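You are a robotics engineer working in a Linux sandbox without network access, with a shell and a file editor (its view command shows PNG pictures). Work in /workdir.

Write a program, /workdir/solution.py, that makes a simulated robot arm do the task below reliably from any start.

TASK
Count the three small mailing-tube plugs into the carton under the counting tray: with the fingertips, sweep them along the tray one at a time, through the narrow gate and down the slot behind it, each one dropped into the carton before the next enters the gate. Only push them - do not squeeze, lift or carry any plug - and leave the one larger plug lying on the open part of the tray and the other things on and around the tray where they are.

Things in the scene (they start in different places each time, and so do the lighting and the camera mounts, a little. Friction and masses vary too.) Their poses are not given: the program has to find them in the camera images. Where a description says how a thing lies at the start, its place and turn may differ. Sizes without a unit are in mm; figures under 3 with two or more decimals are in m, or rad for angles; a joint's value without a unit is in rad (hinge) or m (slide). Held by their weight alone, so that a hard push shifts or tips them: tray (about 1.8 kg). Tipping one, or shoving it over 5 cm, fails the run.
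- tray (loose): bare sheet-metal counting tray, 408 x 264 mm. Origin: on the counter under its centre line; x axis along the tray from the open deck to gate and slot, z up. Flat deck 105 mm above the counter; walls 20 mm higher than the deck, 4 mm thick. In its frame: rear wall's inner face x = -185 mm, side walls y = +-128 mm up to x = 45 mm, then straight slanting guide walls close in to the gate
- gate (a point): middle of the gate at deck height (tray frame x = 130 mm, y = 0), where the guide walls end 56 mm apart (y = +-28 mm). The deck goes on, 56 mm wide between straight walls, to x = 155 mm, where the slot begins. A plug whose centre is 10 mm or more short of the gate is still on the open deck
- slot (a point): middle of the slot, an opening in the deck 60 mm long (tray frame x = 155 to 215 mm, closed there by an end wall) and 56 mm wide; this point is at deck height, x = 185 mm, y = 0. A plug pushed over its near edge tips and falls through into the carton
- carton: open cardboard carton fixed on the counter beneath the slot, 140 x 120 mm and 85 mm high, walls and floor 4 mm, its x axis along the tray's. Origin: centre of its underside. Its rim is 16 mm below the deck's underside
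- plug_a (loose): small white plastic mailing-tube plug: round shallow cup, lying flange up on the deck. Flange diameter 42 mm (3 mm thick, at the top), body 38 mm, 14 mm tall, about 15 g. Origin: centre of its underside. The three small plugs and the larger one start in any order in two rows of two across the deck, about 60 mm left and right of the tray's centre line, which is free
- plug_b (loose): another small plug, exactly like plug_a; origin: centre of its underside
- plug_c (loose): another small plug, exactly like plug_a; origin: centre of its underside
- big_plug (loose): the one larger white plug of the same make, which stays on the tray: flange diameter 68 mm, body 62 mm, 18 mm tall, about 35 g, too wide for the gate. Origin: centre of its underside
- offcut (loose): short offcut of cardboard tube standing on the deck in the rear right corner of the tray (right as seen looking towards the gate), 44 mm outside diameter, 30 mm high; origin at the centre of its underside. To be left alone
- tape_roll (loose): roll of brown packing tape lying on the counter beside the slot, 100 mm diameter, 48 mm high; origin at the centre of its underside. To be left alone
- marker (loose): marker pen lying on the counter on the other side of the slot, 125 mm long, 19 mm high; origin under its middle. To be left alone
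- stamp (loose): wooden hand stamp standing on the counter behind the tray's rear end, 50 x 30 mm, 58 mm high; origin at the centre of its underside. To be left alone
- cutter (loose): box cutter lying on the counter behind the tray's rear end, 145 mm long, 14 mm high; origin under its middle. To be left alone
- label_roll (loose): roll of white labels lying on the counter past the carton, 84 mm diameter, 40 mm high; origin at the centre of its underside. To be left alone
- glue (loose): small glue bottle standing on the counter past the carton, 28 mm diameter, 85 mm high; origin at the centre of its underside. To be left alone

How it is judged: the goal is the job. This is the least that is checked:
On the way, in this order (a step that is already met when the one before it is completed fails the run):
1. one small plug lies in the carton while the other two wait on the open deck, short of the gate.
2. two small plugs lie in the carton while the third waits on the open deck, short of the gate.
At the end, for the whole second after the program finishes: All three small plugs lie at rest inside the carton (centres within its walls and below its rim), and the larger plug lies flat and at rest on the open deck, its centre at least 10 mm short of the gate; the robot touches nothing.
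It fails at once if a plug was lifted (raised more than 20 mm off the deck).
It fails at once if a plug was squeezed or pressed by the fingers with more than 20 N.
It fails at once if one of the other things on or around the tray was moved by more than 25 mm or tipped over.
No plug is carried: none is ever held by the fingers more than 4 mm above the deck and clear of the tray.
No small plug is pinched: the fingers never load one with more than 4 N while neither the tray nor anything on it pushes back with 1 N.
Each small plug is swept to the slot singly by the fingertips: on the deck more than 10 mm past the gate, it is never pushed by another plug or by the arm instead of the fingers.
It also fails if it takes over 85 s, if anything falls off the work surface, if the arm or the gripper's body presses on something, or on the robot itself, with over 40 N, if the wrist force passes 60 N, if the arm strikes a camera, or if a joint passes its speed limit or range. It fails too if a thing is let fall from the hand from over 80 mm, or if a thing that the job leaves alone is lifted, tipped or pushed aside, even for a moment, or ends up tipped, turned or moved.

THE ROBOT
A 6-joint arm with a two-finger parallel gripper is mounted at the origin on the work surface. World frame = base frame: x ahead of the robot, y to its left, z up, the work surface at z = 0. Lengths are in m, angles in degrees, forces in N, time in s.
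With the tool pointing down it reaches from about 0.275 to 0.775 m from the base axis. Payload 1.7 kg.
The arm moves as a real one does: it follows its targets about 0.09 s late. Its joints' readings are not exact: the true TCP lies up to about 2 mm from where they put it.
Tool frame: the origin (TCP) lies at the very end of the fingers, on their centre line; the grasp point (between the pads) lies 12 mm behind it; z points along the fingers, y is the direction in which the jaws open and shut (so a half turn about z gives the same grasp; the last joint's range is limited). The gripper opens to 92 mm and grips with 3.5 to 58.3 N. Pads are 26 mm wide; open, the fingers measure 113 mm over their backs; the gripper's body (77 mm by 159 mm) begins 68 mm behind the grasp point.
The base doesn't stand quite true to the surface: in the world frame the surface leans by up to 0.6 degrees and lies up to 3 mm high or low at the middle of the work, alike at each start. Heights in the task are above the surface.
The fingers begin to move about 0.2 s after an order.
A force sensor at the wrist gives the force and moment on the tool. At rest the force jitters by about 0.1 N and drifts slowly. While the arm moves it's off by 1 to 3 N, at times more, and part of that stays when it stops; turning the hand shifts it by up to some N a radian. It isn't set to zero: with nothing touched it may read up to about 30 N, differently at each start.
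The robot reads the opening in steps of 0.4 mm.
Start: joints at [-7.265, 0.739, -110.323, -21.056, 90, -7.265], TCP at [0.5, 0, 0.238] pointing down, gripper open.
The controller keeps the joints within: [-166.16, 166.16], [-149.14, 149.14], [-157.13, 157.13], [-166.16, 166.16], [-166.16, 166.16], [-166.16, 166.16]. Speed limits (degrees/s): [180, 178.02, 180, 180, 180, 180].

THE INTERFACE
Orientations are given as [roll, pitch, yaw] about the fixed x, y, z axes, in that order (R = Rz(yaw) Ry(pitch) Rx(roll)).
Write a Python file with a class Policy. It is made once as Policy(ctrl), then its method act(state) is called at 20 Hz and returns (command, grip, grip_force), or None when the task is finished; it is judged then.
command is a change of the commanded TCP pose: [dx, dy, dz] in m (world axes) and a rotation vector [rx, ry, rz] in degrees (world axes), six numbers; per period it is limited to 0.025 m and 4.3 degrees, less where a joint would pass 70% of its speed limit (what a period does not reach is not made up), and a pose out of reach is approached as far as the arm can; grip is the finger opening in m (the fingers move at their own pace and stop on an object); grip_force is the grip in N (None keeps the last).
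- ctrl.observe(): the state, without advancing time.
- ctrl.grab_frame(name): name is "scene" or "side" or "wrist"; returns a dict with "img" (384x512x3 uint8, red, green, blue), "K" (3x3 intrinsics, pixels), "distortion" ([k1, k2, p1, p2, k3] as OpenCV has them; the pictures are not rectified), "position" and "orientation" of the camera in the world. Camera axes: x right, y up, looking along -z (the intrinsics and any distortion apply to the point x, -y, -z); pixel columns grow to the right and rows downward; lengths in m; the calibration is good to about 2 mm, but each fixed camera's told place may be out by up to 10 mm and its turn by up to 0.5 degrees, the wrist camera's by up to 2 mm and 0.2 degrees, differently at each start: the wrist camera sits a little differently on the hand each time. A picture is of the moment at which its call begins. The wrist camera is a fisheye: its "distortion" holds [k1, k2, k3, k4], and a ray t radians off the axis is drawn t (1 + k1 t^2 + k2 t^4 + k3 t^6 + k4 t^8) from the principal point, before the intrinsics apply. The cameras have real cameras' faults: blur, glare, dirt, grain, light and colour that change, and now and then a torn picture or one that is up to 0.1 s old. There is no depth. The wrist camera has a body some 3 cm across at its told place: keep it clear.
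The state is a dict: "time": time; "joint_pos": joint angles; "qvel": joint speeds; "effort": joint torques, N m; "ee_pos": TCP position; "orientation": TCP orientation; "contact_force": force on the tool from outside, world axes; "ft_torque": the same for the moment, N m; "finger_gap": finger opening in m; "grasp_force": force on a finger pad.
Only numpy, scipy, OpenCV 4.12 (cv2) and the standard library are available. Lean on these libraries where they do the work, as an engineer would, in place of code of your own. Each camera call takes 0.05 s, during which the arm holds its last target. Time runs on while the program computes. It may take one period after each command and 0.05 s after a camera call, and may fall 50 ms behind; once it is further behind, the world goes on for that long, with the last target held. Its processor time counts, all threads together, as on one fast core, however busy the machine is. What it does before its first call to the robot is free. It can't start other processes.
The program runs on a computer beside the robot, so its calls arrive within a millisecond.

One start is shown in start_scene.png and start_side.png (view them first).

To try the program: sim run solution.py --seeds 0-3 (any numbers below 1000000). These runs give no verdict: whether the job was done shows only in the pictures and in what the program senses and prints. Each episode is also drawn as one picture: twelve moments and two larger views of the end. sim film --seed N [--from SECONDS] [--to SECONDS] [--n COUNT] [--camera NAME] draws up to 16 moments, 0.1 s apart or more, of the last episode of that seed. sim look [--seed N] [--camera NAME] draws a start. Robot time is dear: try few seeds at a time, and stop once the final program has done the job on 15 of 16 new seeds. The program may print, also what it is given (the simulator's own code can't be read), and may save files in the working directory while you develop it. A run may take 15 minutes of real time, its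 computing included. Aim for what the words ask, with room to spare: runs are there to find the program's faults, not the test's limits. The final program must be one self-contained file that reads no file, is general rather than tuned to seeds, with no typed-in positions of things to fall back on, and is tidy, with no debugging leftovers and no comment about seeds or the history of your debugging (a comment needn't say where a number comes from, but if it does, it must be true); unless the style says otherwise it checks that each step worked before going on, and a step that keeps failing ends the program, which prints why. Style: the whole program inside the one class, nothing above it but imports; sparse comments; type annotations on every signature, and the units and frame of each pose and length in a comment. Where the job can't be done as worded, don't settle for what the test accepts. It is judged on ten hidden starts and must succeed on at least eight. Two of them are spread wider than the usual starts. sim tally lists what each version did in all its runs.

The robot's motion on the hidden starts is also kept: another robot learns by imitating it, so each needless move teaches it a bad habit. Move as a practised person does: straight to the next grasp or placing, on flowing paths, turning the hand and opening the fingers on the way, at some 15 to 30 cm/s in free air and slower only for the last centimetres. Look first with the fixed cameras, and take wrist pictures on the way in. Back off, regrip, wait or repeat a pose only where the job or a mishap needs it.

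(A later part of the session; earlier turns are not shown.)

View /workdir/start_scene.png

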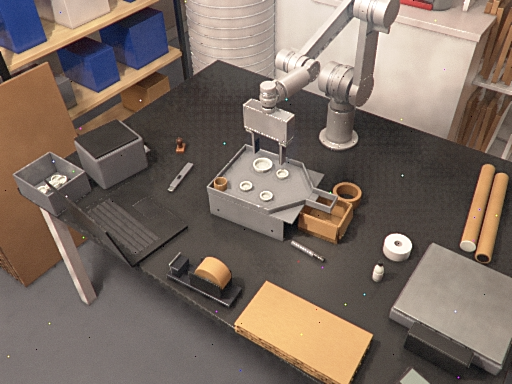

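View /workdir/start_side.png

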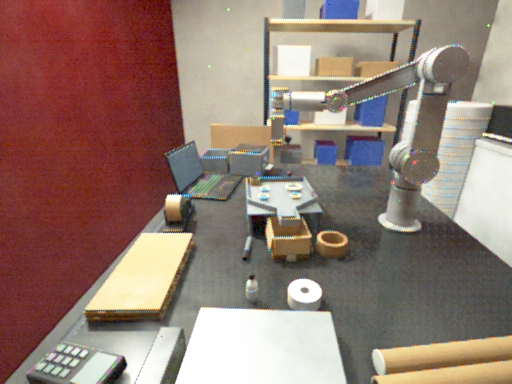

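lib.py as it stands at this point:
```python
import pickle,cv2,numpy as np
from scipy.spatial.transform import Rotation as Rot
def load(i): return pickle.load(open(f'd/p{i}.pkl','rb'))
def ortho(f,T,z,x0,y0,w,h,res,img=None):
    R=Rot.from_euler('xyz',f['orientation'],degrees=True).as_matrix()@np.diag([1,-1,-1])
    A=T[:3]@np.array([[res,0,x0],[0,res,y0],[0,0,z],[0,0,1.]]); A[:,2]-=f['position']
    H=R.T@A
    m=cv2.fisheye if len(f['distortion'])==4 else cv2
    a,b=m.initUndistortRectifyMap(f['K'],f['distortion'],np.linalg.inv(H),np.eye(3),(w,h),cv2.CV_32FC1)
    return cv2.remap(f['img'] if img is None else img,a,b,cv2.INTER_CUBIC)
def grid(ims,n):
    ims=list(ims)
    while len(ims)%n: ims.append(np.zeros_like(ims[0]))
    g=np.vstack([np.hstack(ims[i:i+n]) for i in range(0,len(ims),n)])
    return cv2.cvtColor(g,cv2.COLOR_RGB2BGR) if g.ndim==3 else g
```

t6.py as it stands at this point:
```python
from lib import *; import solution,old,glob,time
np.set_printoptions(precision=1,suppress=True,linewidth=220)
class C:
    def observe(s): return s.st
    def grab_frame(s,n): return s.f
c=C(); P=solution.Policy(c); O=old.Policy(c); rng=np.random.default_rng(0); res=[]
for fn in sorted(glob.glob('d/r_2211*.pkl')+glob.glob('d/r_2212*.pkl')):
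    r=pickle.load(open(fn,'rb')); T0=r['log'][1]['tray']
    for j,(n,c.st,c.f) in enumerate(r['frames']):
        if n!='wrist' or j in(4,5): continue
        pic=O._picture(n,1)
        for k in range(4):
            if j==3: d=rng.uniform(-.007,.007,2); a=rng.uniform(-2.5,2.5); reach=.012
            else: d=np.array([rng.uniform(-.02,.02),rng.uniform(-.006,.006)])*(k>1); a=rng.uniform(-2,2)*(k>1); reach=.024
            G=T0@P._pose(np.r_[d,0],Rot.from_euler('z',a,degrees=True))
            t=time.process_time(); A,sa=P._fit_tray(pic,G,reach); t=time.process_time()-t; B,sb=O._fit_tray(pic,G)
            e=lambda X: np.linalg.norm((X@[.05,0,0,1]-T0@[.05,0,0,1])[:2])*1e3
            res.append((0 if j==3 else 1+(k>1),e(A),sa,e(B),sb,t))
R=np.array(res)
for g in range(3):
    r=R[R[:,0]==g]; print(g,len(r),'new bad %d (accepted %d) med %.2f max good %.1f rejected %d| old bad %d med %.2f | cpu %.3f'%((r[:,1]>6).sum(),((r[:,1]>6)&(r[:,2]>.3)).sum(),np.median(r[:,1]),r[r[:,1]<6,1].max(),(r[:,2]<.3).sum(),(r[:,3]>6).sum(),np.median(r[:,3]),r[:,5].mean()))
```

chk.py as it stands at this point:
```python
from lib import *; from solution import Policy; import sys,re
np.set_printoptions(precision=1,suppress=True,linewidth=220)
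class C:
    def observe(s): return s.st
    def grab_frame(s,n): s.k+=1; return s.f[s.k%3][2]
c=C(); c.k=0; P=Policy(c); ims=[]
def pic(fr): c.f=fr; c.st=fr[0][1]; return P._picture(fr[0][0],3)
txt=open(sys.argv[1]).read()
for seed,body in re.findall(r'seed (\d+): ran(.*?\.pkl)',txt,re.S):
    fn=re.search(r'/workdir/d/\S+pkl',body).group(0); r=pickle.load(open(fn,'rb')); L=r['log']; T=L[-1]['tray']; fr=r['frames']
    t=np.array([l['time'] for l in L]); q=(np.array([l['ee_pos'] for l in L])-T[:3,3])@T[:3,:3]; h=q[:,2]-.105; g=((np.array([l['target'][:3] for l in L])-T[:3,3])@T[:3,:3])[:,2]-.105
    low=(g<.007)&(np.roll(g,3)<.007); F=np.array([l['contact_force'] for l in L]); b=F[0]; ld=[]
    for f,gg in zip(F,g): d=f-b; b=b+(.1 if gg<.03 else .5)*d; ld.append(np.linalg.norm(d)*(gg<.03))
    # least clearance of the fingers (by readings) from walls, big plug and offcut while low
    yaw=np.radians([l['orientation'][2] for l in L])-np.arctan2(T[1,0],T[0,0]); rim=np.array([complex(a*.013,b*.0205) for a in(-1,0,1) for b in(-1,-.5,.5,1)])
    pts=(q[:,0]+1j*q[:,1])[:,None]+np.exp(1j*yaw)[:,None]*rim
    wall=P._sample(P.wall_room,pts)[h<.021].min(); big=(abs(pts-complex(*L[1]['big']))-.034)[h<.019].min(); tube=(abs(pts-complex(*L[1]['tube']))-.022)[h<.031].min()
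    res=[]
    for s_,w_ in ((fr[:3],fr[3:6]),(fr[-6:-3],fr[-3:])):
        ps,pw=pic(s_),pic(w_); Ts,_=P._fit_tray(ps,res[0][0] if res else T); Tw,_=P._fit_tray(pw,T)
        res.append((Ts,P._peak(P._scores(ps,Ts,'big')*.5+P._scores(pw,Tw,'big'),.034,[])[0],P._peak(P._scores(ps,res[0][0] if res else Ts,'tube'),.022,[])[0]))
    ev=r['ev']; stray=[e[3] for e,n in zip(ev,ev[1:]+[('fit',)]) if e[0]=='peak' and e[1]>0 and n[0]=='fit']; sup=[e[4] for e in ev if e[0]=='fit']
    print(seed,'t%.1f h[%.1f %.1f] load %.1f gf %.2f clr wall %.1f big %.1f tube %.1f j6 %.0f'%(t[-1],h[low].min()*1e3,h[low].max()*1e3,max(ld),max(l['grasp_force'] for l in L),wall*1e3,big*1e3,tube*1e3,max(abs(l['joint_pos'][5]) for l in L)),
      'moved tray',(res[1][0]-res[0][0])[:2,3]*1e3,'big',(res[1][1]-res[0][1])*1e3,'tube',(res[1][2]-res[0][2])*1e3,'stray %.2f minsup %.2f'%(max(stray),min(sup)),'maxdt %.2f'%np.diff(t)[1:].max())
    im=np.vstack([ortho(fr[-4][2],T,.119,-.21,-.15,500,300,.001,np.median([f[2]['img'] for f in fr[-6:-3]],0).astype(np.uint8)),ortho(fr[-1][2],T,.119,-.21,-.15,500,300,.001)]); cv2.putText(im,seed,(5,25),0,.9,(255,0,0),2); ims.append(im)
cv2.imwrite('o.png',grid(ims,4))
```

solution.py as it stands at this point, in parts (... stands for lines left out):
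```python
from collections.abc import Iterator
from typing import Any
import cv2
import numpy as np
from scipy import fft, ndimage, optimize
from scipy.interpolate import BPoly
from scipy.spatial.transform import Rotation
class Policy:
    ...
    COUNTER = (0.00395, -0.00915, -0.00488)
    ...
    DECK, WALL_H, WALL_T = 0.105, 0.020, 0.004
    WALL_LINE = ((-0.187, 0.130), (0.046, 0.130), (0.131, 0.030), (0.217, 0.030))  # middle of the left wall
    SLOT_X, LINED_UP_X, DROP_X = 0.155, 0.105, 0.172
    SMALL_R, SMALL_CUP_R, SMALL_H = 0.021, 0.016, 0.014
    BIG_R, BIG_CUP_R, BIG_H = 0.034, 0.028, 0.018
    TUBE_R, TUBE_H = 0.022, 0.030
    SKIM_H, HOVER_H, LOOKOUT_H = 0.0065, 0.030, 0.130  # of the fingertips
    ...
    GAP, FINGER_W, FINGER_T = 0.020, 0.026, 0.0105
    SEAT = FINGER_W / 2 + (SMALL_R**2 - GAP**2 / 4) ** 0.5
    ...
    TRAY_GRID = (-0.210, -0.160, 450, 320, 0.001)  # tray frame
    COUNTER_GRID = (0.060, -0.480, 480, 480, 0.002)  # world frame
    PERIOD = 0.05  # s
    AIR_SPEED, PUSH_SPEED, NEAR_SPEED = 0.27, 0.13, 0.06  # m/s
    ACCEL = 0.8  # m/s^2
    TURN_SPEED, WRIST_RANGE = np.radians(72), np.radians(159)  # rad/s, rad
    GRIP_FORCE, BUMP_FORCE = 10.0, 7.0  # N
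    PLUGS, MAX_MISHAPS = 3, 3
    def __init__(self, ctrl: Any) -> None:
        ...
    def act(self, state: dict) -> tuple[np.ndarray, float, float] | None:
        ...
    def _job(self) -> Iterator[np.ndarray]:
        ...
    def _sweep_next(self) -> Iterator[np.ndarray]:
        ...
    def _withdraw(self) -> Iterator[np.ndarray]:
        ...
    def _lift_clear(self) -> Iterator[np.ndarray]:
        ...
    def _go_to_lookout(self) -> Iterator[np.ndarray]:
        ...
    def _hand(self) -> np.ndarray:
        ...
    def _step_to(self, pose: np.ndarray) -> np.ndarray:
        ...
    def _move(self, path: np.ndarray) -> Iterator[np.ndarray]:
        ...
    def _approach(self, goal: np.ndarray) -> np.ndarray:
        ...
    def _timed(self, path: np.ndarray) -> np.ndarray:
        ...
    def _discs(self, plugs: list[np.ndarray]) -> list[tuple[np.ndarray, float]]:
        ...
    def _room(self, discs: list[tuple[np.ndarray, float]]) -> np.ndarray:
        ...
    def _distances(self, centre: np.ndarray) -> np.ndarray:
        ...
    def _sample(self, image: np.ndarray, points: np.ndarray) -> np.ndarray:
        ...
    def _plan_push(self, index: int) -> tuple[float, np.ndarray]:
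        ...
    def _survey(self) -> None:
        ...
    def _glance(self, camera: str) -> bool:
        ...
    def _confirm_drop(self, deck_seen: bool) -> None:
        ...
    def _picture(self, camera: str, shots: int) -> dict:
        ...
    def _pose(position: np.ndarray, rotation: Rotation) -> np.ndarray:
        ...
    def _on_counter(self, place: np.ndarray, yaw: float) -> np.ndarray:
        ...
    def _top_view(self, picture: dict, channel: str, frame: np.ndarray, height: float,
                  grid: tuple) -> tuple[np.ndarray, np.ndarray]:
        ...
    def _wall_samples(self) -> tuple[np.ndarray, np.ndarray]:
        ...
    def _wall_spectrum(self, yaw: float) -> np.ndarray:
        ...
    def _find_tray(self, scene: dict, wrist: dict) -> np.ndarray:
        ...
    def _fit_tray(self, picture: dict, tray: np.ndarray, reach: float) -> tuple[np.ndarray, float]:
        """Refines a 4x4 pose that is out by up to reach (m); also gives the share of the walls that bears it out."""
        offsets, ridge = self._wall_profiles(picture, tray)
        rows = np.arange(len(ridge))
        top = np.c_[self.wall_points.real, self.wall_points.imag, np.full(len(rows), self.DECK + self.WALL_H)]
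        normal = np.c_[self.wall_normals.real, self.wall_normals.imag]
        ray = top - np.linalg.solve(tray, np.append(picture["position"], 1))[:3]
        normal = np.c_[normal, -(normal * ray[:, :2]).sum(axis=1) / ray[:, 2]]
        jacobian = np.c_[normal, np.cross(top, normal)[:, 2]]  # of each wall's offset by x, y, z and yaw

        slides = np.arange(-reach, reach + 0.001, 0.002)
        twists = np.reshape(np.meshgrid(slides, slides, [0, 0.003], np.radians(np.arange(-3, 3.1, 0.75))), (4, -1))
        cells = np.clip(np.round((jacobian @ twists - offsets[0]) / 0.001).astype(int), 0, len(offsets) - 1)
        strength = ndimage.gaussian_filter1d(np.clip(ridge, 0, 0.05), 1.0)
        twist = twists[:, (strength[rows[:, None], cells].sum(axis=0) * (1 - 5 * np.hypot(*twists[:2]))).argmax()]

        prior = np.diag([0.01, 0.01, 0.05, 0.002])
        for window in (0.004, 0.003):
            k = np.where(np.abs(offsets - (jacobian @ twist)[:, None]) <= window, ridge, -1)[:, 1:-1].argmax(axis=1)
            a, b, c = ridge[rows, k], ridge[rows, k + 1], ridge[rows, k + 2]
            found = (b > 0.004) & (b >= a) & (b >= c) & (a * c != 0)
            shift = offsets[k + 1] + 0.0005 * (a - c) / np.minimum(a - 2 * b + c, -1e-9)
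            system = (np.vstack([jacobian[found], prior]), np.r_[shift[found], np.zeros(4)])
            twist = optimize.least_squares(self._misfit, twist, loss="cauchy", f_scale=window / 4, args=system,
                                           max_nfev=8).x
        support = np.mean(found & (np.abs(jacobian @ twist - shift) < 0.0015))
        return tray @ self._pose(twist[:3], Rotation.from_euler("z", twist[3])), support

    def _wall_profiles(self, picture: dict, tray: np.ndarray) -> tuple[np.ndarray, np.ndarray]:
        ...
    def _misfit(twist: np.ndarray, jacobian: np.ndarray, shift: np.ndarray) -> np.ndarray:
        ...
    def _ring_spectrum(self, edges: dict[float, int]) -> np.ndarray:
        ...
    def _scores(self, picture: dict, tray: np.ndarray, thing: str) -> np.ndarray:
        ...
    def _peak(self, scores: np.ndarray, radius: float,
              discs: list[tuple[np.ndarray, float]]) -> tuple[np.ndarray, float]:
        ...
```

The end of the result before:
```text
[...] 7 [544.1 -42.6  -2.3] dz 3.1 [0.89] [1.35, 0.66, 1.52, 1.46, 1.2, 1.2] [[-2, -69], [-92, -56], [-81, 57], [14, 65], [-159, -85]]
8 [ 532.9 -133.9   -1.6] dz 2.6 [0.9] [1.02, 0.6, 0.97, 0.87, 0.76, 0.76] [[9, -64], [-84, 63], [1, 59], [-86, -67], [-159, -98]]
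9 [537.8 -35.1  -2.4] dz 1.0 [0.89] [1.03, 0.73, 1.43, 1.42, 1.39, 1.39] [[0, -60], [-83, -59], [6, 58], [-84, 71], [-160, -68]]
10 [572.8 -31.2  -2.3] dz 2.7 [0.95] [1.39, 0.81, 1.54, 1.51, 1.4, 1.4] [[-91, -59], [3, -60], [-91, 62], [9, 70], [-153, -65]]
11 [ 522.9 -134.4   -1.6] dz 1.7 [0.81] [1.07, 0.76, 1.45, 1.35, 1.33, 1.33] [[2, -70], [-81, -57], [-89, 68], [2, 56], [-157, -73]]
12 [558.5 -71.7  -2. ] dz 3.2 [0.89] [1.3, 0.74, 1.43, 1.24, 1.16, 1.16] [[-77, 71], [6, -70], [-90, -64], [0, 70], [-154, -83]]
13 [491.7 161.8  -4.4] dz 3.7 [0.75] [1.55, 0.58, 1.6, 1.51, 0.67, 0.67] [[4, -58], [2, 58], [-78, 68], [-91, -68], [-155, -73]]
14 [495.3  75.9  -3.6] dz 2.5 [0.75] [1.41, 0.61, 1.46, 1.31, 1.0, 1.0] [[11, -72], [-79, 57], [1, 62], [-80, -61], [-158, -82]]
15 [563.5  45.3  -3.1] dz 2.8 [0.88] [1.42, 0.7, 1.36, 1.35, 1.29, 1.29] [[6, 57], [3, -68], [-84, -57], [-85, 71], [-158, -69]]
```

```bash
cd /workdir; python3 - <<'E'
s=open('solution.py').read()
s=s.replace('''        slides = np.arange(-reach, reach + 0.001, 0.002)
        twists = np.reshape(np.meshgrid(slides, slides, [0, 0.003], np.radians(np.arange(-3, 3.1, 0.75))), (4, -1))
''','''        # A coarse search over all the walls at once keeps the fit from settling on the foot of a wall.
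        slides = np.arange(-reach, reach + 0.001, 0.002)
        twists = np.reshape(np.meshgrid(slides, slides, 0, np.radians(np.arange(-3, 4))), (4, -1))
''')
s=s.replace("np.clip(np.round((jacobian @ twists - offsets[0]) / 0.001).astype(int), 0, len(offsets) - 1)","(jacobian / 0.001 @ twists + len(offsets) / 2).astype(int).clip(0, len(offsets) - 1)").replace("np.clip(ridge, 0, 0.05), 1.0)","ridge.clip(0, 0.05), 1.3)")
open('solution.py','w').write(s)
t=open('t6.py').read()
t=t.replace("            res.append(","            if e(A)>4.5: print(fn,c.st['time'],k,(np.linalg.inv(T0)@A)[:3,3]*1e3,sa)\n            res.append(")
open('t6.py','w').write(t)
E
python3 t6.py
```

```text
d/r_221205732.pkl 0.8833 0 [-3.2 -3.5  0.6] 0.7534246575342466
d/r_221205732.pkl 0.8833 1 [-3.2 -3.5  0.6] 0.7534246575342466
d/r_221205732.pkl 0.8833 2 [-3.  -3.1  0.6] 0.7534246575342466
d/r_221205732.pkl 0.8833 3 [-2.7 -3.7  0.2] 0.7123287671232876
d/r_221205759.pkl 0.85 0 [-1.2 -4.6 -1.1] 0.6027397260273972
d/r_221205759.pkl 0.85 1 [-1.2 -4.6 -1.1] 0.6027397260273972
d/r_221205759.pkl 0.85 2 [-1.2 -5.5 -0.8] 0.6027397260273972
d/r_221205759.pkl 0.85 3 [-1.3 -4.5 -1.3] 0.6164383561643836
d/r_221205759.pkl 9.15 0 [-5.3 -0.2  3.2] 0.3424657534246575
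d/r_221205759.pkl 9.15 1 [-5.3 -0.2  3.2] 0.3424657534246575
d/r_221205759.pkl 9.15 2 [-4.9 -0.1  3.2] 0.3424657534246575
d/r_221205759.pkl 9.15 3 [-5.2 -0.4  3.2] 0.3561643835616438
0 32 new bad 0 (accepted 0) med 0.12 max good 0.3 rejected 0| old bad 0 med 0.01 | cpu 0.029
1 120 new bad 4 (accepted 4) med 1.63 max good 5.3 rejected 6| old bad 10 med 1.86 | cpu 0.056
2 120 new bad 3 (accepted 3) med 1.75 max good 5.9 rejected 0| old bad 9 med 1.74 | cpu 0.062
```

```bash
cd /workdir; mk(){ cat solution.py wrap.txt > $1; cat >> $1 <<E

_B4=Policy
class Policy(_B4):
    n=0
    def _plan_push(s,i):
        c,p=super()._plan_push(i)
        if s.counted==$2 and not s.n and (s.unconfirmed or $2==0):
            $3
        return c,p
    def _sweep_next(s):
        try: yield from super()._sweep_next()
        finally:
            if s.counted>=$2: s.n=1
E
}
mk fa.py 0 "p[-1,0]-=.035"
mk fb.py 0 "p=p[:60]"
mk fc.py 0 "p[0,1]=np.sign(p[0,1])*.125"
(sim run fa.py --seeds 2; sim run fb.py --seeds 7;  sim run fc.py --seeds 9) > f.log; grep -v -e drawn -e printed f.log; python3 chk.py f.log
```

View /workdir/o.png

```text
seed 2: ran (19.41 s, 0.11 s of it while the program computed)
  peaks (forces smoothed over 0.04 s; joint_speed as a share of its limit): {'wrist_N': 1.85, 'joint_speed': 0.5}
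    Mishap: a plug lies on the deck where none should be.
    Counted 3 plugs into the carton.
    /workdir/d/r_221378923.pkl t=17.71
1 run
seed 7: ran (20.9 s)
  peaks (forces smoothed over 0.04 s; joint_speed as a share of its limit): {'wrist_N': 1.5, 'joint_speed': 0.44}
    Mishap: a plug lies on the deck where none should be.
    Counted 3 plugs into the carton.
    /workdir/d/r_221417537.pkl t=19.20
1 run
seed 9: ran (19.72 s, 0.07 s of it while the program computed)
  peaks (forces smoothed over 0.04 s; joint_speed as a share of its limit): {'wrist_N': 24.09, 'joint_speed': 0.5}
    Mishap: the fingers ran into something.
    Counted 3 plugs into the carton.
    /workdir/d/r_221455951.pkl t=18.02
1 run
Traceback (most recent call last):
  File "/workdir/chk.py", line 20, in <module>
    ps,pw=pic(s_),pic(w_); Ts,_=P._fit_tray(ps,res[0][0] if res else T); Tw,_=P._fit_tray(pw,T)
                                ~~~~~~~~~~~^^^^^^^^^^^^^^^^^^^^^^^^^^^^
TypeError: Policy._fit_tray() missing 1 required positional argument: 'reach'
```

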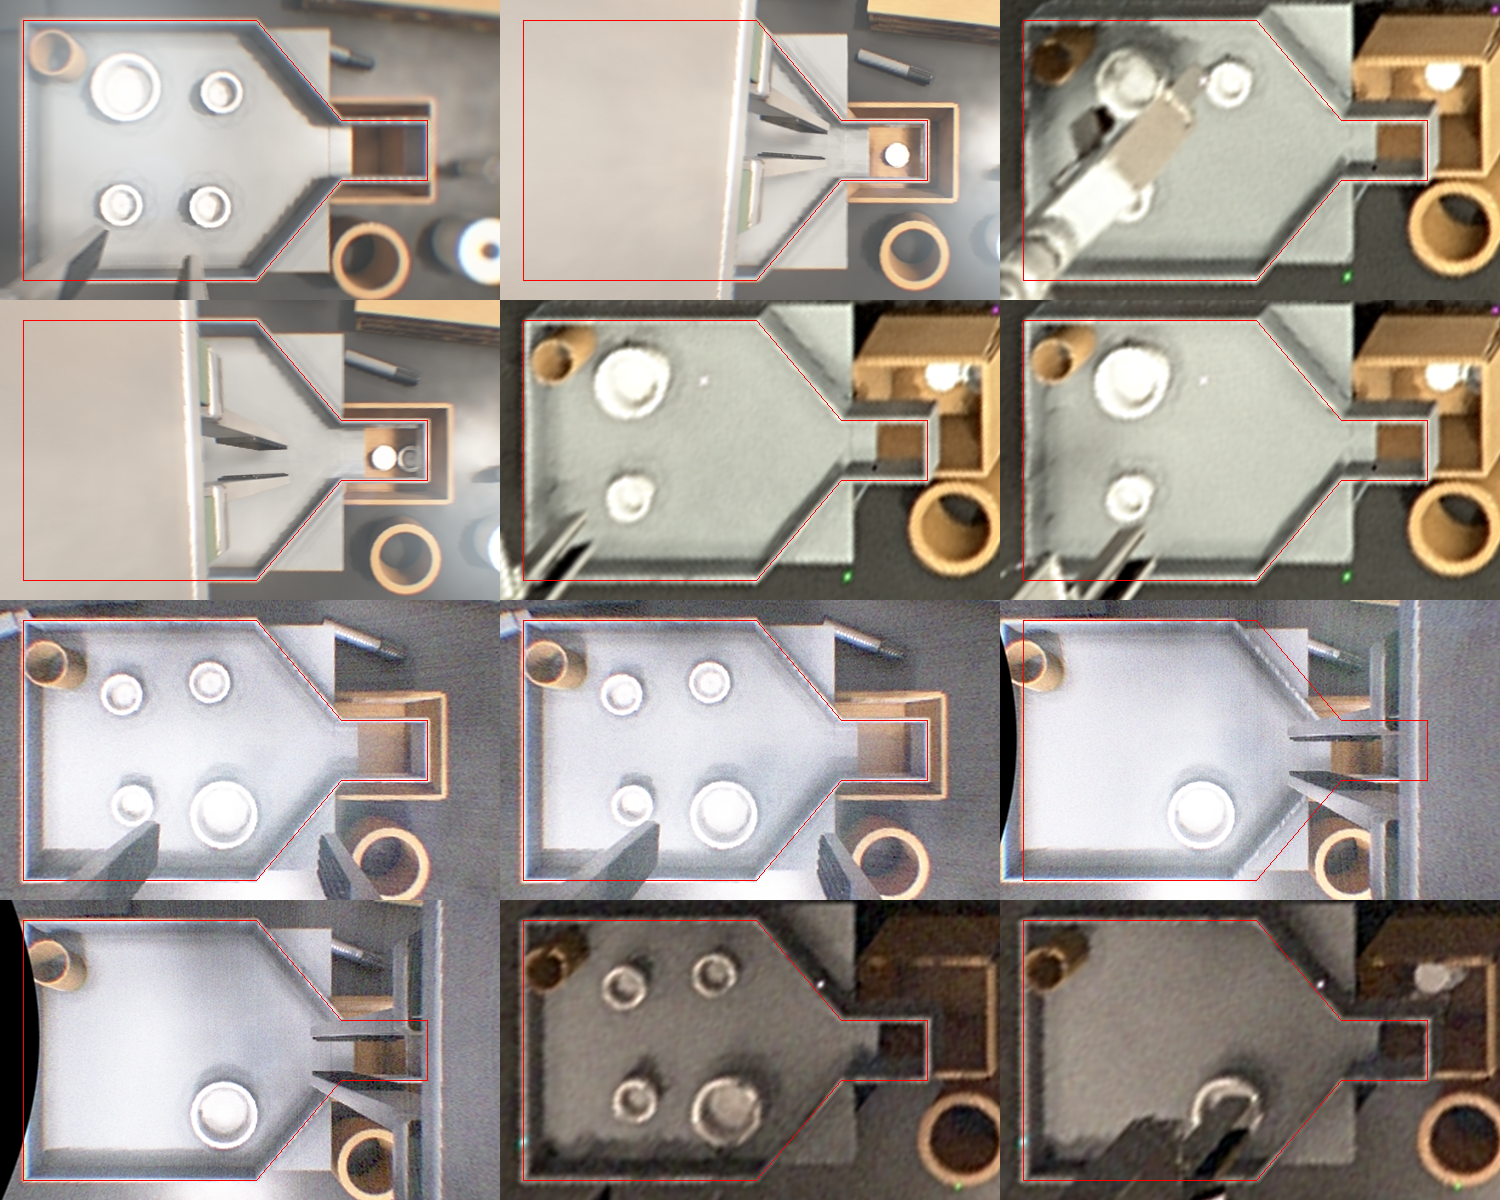

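```bash
cd /workdir; sed -i 's/Ts,_=P._fit_tray(ps,res\[0\]\[0\] if res else T); Tw,_=P._fit_tray(pw,T)/Ts,_=P._fit_tray(ps,res[0][0] if res else T,.006 if res else .024); Tw,_=P._fit_tray(pw,T,.008)/; s/P._scores(ps,Ts,.big.)\*.5+P._scores(pw,Tw,.big.),.034/(P._scores(ps,res[0][0] if res else Ts,"big"))*(P._distances(L[1]["big"])<.03),.034/' chk.py
python3 - <<'E'
s=open('/workdir/chk.py').read()
s=s.replace("stray=[e[3] for e,n in zip(ev,ev[1:]+[('fit',)]) if e[0]=='peak' and e[1]>0 and n[0]=='fit']","stray=[e[3] for e,n in zip(ev,ev[1:]+[('fit',0)]) if e[0]=='peak' and e[1]>0 and (n[0]=='fit' or n[1]!=e[1])]; ref=max([np.abs(np.array(a['plugs'])-b['plugs']).max() for a,b in zip(L,L[1:]) if len(a['plugs'])==len(b['plugs'])>0])")
s=s.replace("'maxdt %.2f'%np.diff(t)[1:].max()","'maxdt %.2f ref %.1f'%(np.diff(t)[1:].max(),ref*1e3)")
open('/workdir/chk.py','w').write(s)
E
python3 chk.py f.log
cat > t7.py <<'E'
from lib import *; from solution import Policy
np.set_printoptions(precision=1,suppress=True,linewidth=220)
P=Policy(None); rng=np.random.default_rng(1); out=[]; rim=np.array([complex(a*.013,b*.0205) for a in np.linspace(-1,1,5) for b in np.linspace(-1,1,9)])
for it in range(200):
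    yaw=np.radians(rng.uniform(62,118)); P.tray=P._on_counter(np.array([rng.uniform(.45,.62),rng.uniform(-.22,.22)]),yaw); P.target=np.array([.5,0,.238,0]); P.state=dict(joint_pos=np.r_[np.zeros(5),-7.265])
    c=[np.array([x+rng.uniform(-.011,.011),y*(.064+rng.uniform(-.012,.012))]) for x in(-.084,.006) for y in(-1,1)]; rng.shuffle(c)
    P.big=c[0]; P.plugs=c[1:]; P.tube=np.array([-.156+rng.uniform(-.005,.005),rng.uniform(-.103,-.062)])
    for k in range(3):
        pl=[P._plan_push(i) for i in range(len(P.plugs))]; i=int(np.argmin([c for c,_ in pl])); cost,push=pl[i]
        if not np.isfinite(cost): print('infeasible',np.degrees(yaw),np.array(P.plugs+[P.big,P.tube])*1e3); break
        poses=P._timed(np.vstack([P._approach(push[0]),push[1:]])); h=poses[:,2]-.105
        pts=(poses[:,0]+1j*poses[:,1])[:,None]+np.exp(1j*poses[:,3])[:,None]*rim; pc=push[1:,0]+1j*push[1:,1]+P.SEAT*np.exp(1j*push[1:,3])
        oth=P.plugs[:i]+P.plugs[i+1:]
        w=poses[:,:3]@P.tray[:3,:3].T+P.tray[:3,3]; r=np.hypot(w[:,0],w[:,1]); j6=np.degrees(np.arctan2(w[:,1],w[:,0])-np.arcsin(.0632/r)-poses[:,3]-yaw)
        d=np.diff(poses,axis=0)
        out.append([P._sample(P.wall_room,pts)[h<.024].min(),(abs(pts-complex(*P.big))-.034)[h<.022].min(),(abs(pts-complex(*P.tube))-.022)[h<.034].min(),min([(abs(pts-complex(*o))-.021)[h<.018].min() for o in oth]+[.1]),(abs(pc-complex(*P.big))-.055).min(),abs(push[0,0]+1j*push[0,1]-complex(*P.plugs[i]))-P.SEAT,abs(j6).max()/1e3,r.max(),r.min(),np.degrees(abs(d[:,3]).max())/1e3,np.linalg.norm(d[:,:3],axis=1).max()])
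        P.target=P.target+P._step_to(poses[-1]); P.state['joint_pos'][5]=j6[-1]; del P.plugs[i]
print('wall big tube other plug-big standoff j6 rmax rmin dyaw step'); print(np.percentile(np.array(out)*1e3,[0,1,5,50,100],axis=0))
E
python3 t7.py
```

View /workdir/o.png

```text
2 t17.7 h[2.5 8.1] load 1.4 gf 0.21 clr wall 5.3 big 18.6 tube 96.3 j6 139 moved tray [ 0.5 -0.1] big [ 1. -1.] tube [0. 0.] stray 1.33 minsup 0.37 maxdt 0.40 ref 3.5
7 t19.2 h[3.0 9.5] load 1.6 gf 0.05 clr wall 5.5 big 7.4 tube 13.4 j6 139 moved tray [-0.6 -0.8] big [ 0. -1.] tube [0. 0.] stray 1.44 minsup 0.38 maxdt 0.35 ref 0.5
9 t18.0 h[1.7 7.8] load 25.3 gf 11.81 clr wall -3.0 big 13.4 tube 8.9 j6 103 moved tray [2.5 1.8] big [ 1. -2.] tube [-1. -1.] stray 1.41 minsup 0.25 maxdt 0.35 ref 1.5
wall big tube other plug-big standoff j6 rmax rmin dyaw step
[[  2.6   5.    4.3   8.2  -7.    3.5  44.1 453.9 338.    1.8   7.4]
 [  4.7   7.6   5.5  12.5   0.    3.6  54.4 468.5 370.7   2.2   8.1]
 [  6.5  10.9   7.5  15.1   6.8   4.7  65.  499.3 396.6   2.5   9. ]
 [  7.5  24.7  95.1  65.8  27.5   7.  101.  610.  500.2   3.6  13.4]
 [  7.5 111.6 197.2 100.  115.8   7.  158.2 765.6 659.4   3.6  13.5]]
```

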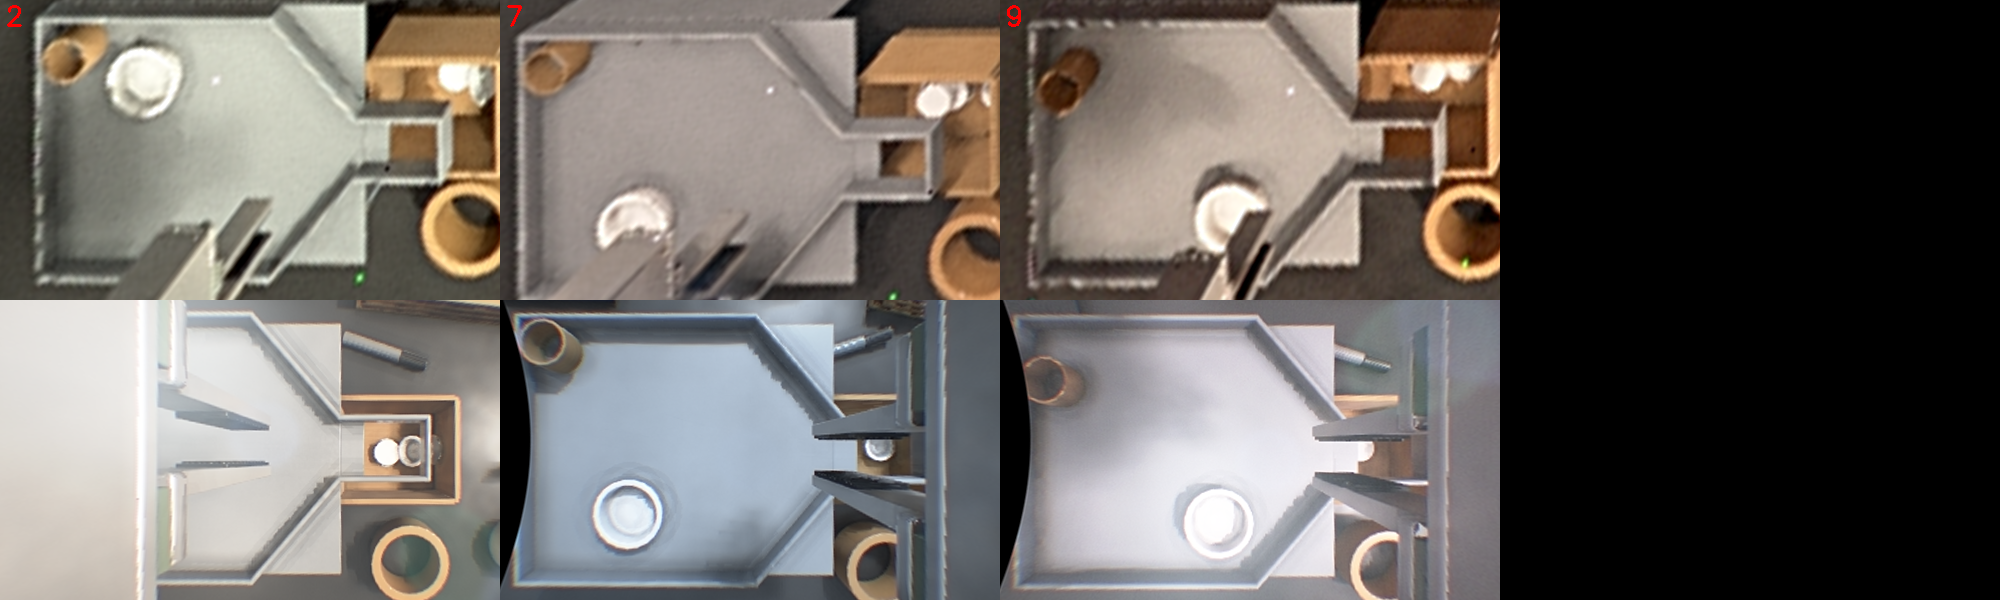

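```bash
cd /workdir; sed -i 's/pc=push\[1:,0\]+1j\*push\[1:,1\]+P.SEAT\*np.exp(1j\*push\[1:,3\])/pc=push[1:,0]+1j*push[1:,1]+P.SEAT*np.exp(1j*(push[1:,3]-push[-1,3]))/' t7.py; python3 t7.py; python3 - <<'E'
import pickle
for fn in ['d/r_221378923.pkl','d/r_221455951.pkl']:
    for e in pickle.load(open(fn,'rb'))['ev']: print(e)
    print()
E
```

```text
wall big tube other plug-big standoff j6 rmax rmin dyaw step
[[  2.6   5.    4.3   8.2   7.7   3.5  44.1 453.9 338.    1.8   7.4]
 [  4.7   7.6   5.5  12.5   9.8   3.6  54.4 468.5 370.7   2.2   8.1]
 [  6.5  10.9   7.5  15.1  13.    4.7  65.  499.3 396.6   2.5   9. ]
 [  7.5  24.7  95.1  65.8  36.8   7.  101.  610.  500.2   3.6  13.4]
 [  7.5 111.6 197.2 100.  121.5   7.  158.2 765.6 659.4   3.6  13.5]]
('fit', 0.0, 4, [-3.8, -1.4, 1.7], 0.86)
('peak', 0.0, [-85.0, -64.0], 1.22)
('peak', 0.0, [-154.0, -95.0], 0.56)
('peak', 0.0, [0.0, 58.0], 1.31)
('peak', 0.0, [11.0, -59.0], 1.31)
('peak', 0.0, [-91.0, 56.0], 1.28)
('fit', 0.7583, 4, [-3.6, 5.3, -3.1], 0.6)
('peak', 0.7583, [0.0, 58.0], 0.86)
('peak', 0.7583, [5.0, -64.0], 0.83)
('peak', 0.7583, [-90.0, 56.0], 0.84)
('peak', 0.7583, [123.0, -10.0], 0.25)
('fit', 4.4083, 4, [0.6, -3.7, 2.2], 0.55)
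('peak', 4.4083, [14.0, -59.0], 0.84)
('peak', 4.4083, [-85.0, 57.0], 0.32)
('peak', 4.4083, [136.0, 1.0], 0.61)
('fit', 6.0583, 4, [0.2, -0.2, 1.8], 0.9)
('peak', 6.0583, [-84.0, -64.0], 1.33)
('peak', 6.0583, [-154.0, -95.0], 0.71)
('peak', 6.0583, [12.0, -59.0], 1.38)
('peak', 6.0583, [-90.0, 56.0], 1.35)
('peak', 6.0583, [136.0, 2.0], 1.33)
('fit', 6.9583, 4, [0.0, 0.0, 0.0], 0.37)
('peak', 6.9583, [13.0, -60.0], 0.85)
('peak', 6.9583, [-92.0, 57.0], 0.56)
('peak', 6.9583, [137.0, 1.0], 0.86)
('peak', 6.9583, [-15.0, 111.0], 0.18)
('fit', 9.8083, 4, [3.0, -4.2, 3.1], 0.51)
('peak', 9.8083, [16.0, -58.0], 0.61)
('peak', 9.8083, [-83.0, 57.0], 0.71)
('peak', 9.8083, [137.0, -2.0], 0.27)
('peak', 10.0583, [139.0, -5.0], 0.29)
('fit', 13.6583, 4, [0.3, -3.7, 2.4], 0.49)
('peak', 13.6583, [-85.0, 50.0], 0.12)
('peak', 13.6583, [155.0, 11.0], 0.27)
('peak', 13.9583, [137.0, -4.0], 0.25)
('peak', 17.7083, [33.0, 61.0], 0.29)
('fit', 17.7083, 4, [1.9, -2.6, 3.5], 0.45)
('peak', 17.7083, [136.0, 4.0], 0.16)

('fit', 0.0, 4, [-3.2, -1.2, 2.7], 0.95)
('peak', 0.0, [9.0, 70.0], 1.39)
('peak', 0.0, [-153.0, -65.0], 0.81)
('peak', 0.0, [-91.0, -59.0], 1.54)
('peak', 0.0, [3.0, -60.0], 1.51)
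('peak', 0.0, [-91.0, 62.0], 1.4)
('fit', 0.875, 4, [0.0, 0.0, 0.0], 0.32)
('peak', 0.875, [-94.0, -59.0], 0.91)
('peak', 0.875, [1.0, -61.0], 0.85)
('peak', 0.875, [-93.0, 64.0], 0.85)
('peak', 0.875, [157.0, -11.0], 0.24)
('fit', 3.925, 4, [1.3, 1.1, 2.9], 0.93)
('peak', 3.925, [9.0, 70.0], 1.35)
('peak', 3.925, [-155.0, -67.0], 0.75)
('peak', 3.925, [-92.0, -58.0], 1.54)
('peak', 3.925, [2.0, -60.0], 1.49)
('peak', 3.925, [-91.0, 62.0], 1.41)
('fit', 4.675, 4, [0.5, 0.2, 3.7], 0.81)
('peak', 4.675, [-92.0, -59.0], 0.86)
('peak', 4.675, [1.0, -60.0], 0.75)
('peak', 4.675, [-92.0, 62.0], 0.84)
('peak', 4.675, [157.0, -11.0], 0.19)
('fit', 8.325, 4, [-1.8, -0.6, 3.4], 0.53)
('peak', 8.325, [-93.0, -58.0], 0.85)
('peak', 8.325, [-93.0, 63.0], 0.82)
('peak', 8.325, [18.0, 12.0], 0.18)
('peak', 9.175, [137.0, -4.0], 0.26)
('fit', 12.975, 4, [0.0, 0.0, 0.0], 0.25)
('peak', 13.875, [138.0, -4.0], 0.26)
('peak', 18.025, [-88.0, -107.0], 0.28)
('fit', 18.025, 4, [-1.2, -0.9, 3.1], 0.59)
('peak', 18.025, [-47.0, 94.0], 0.14)
```

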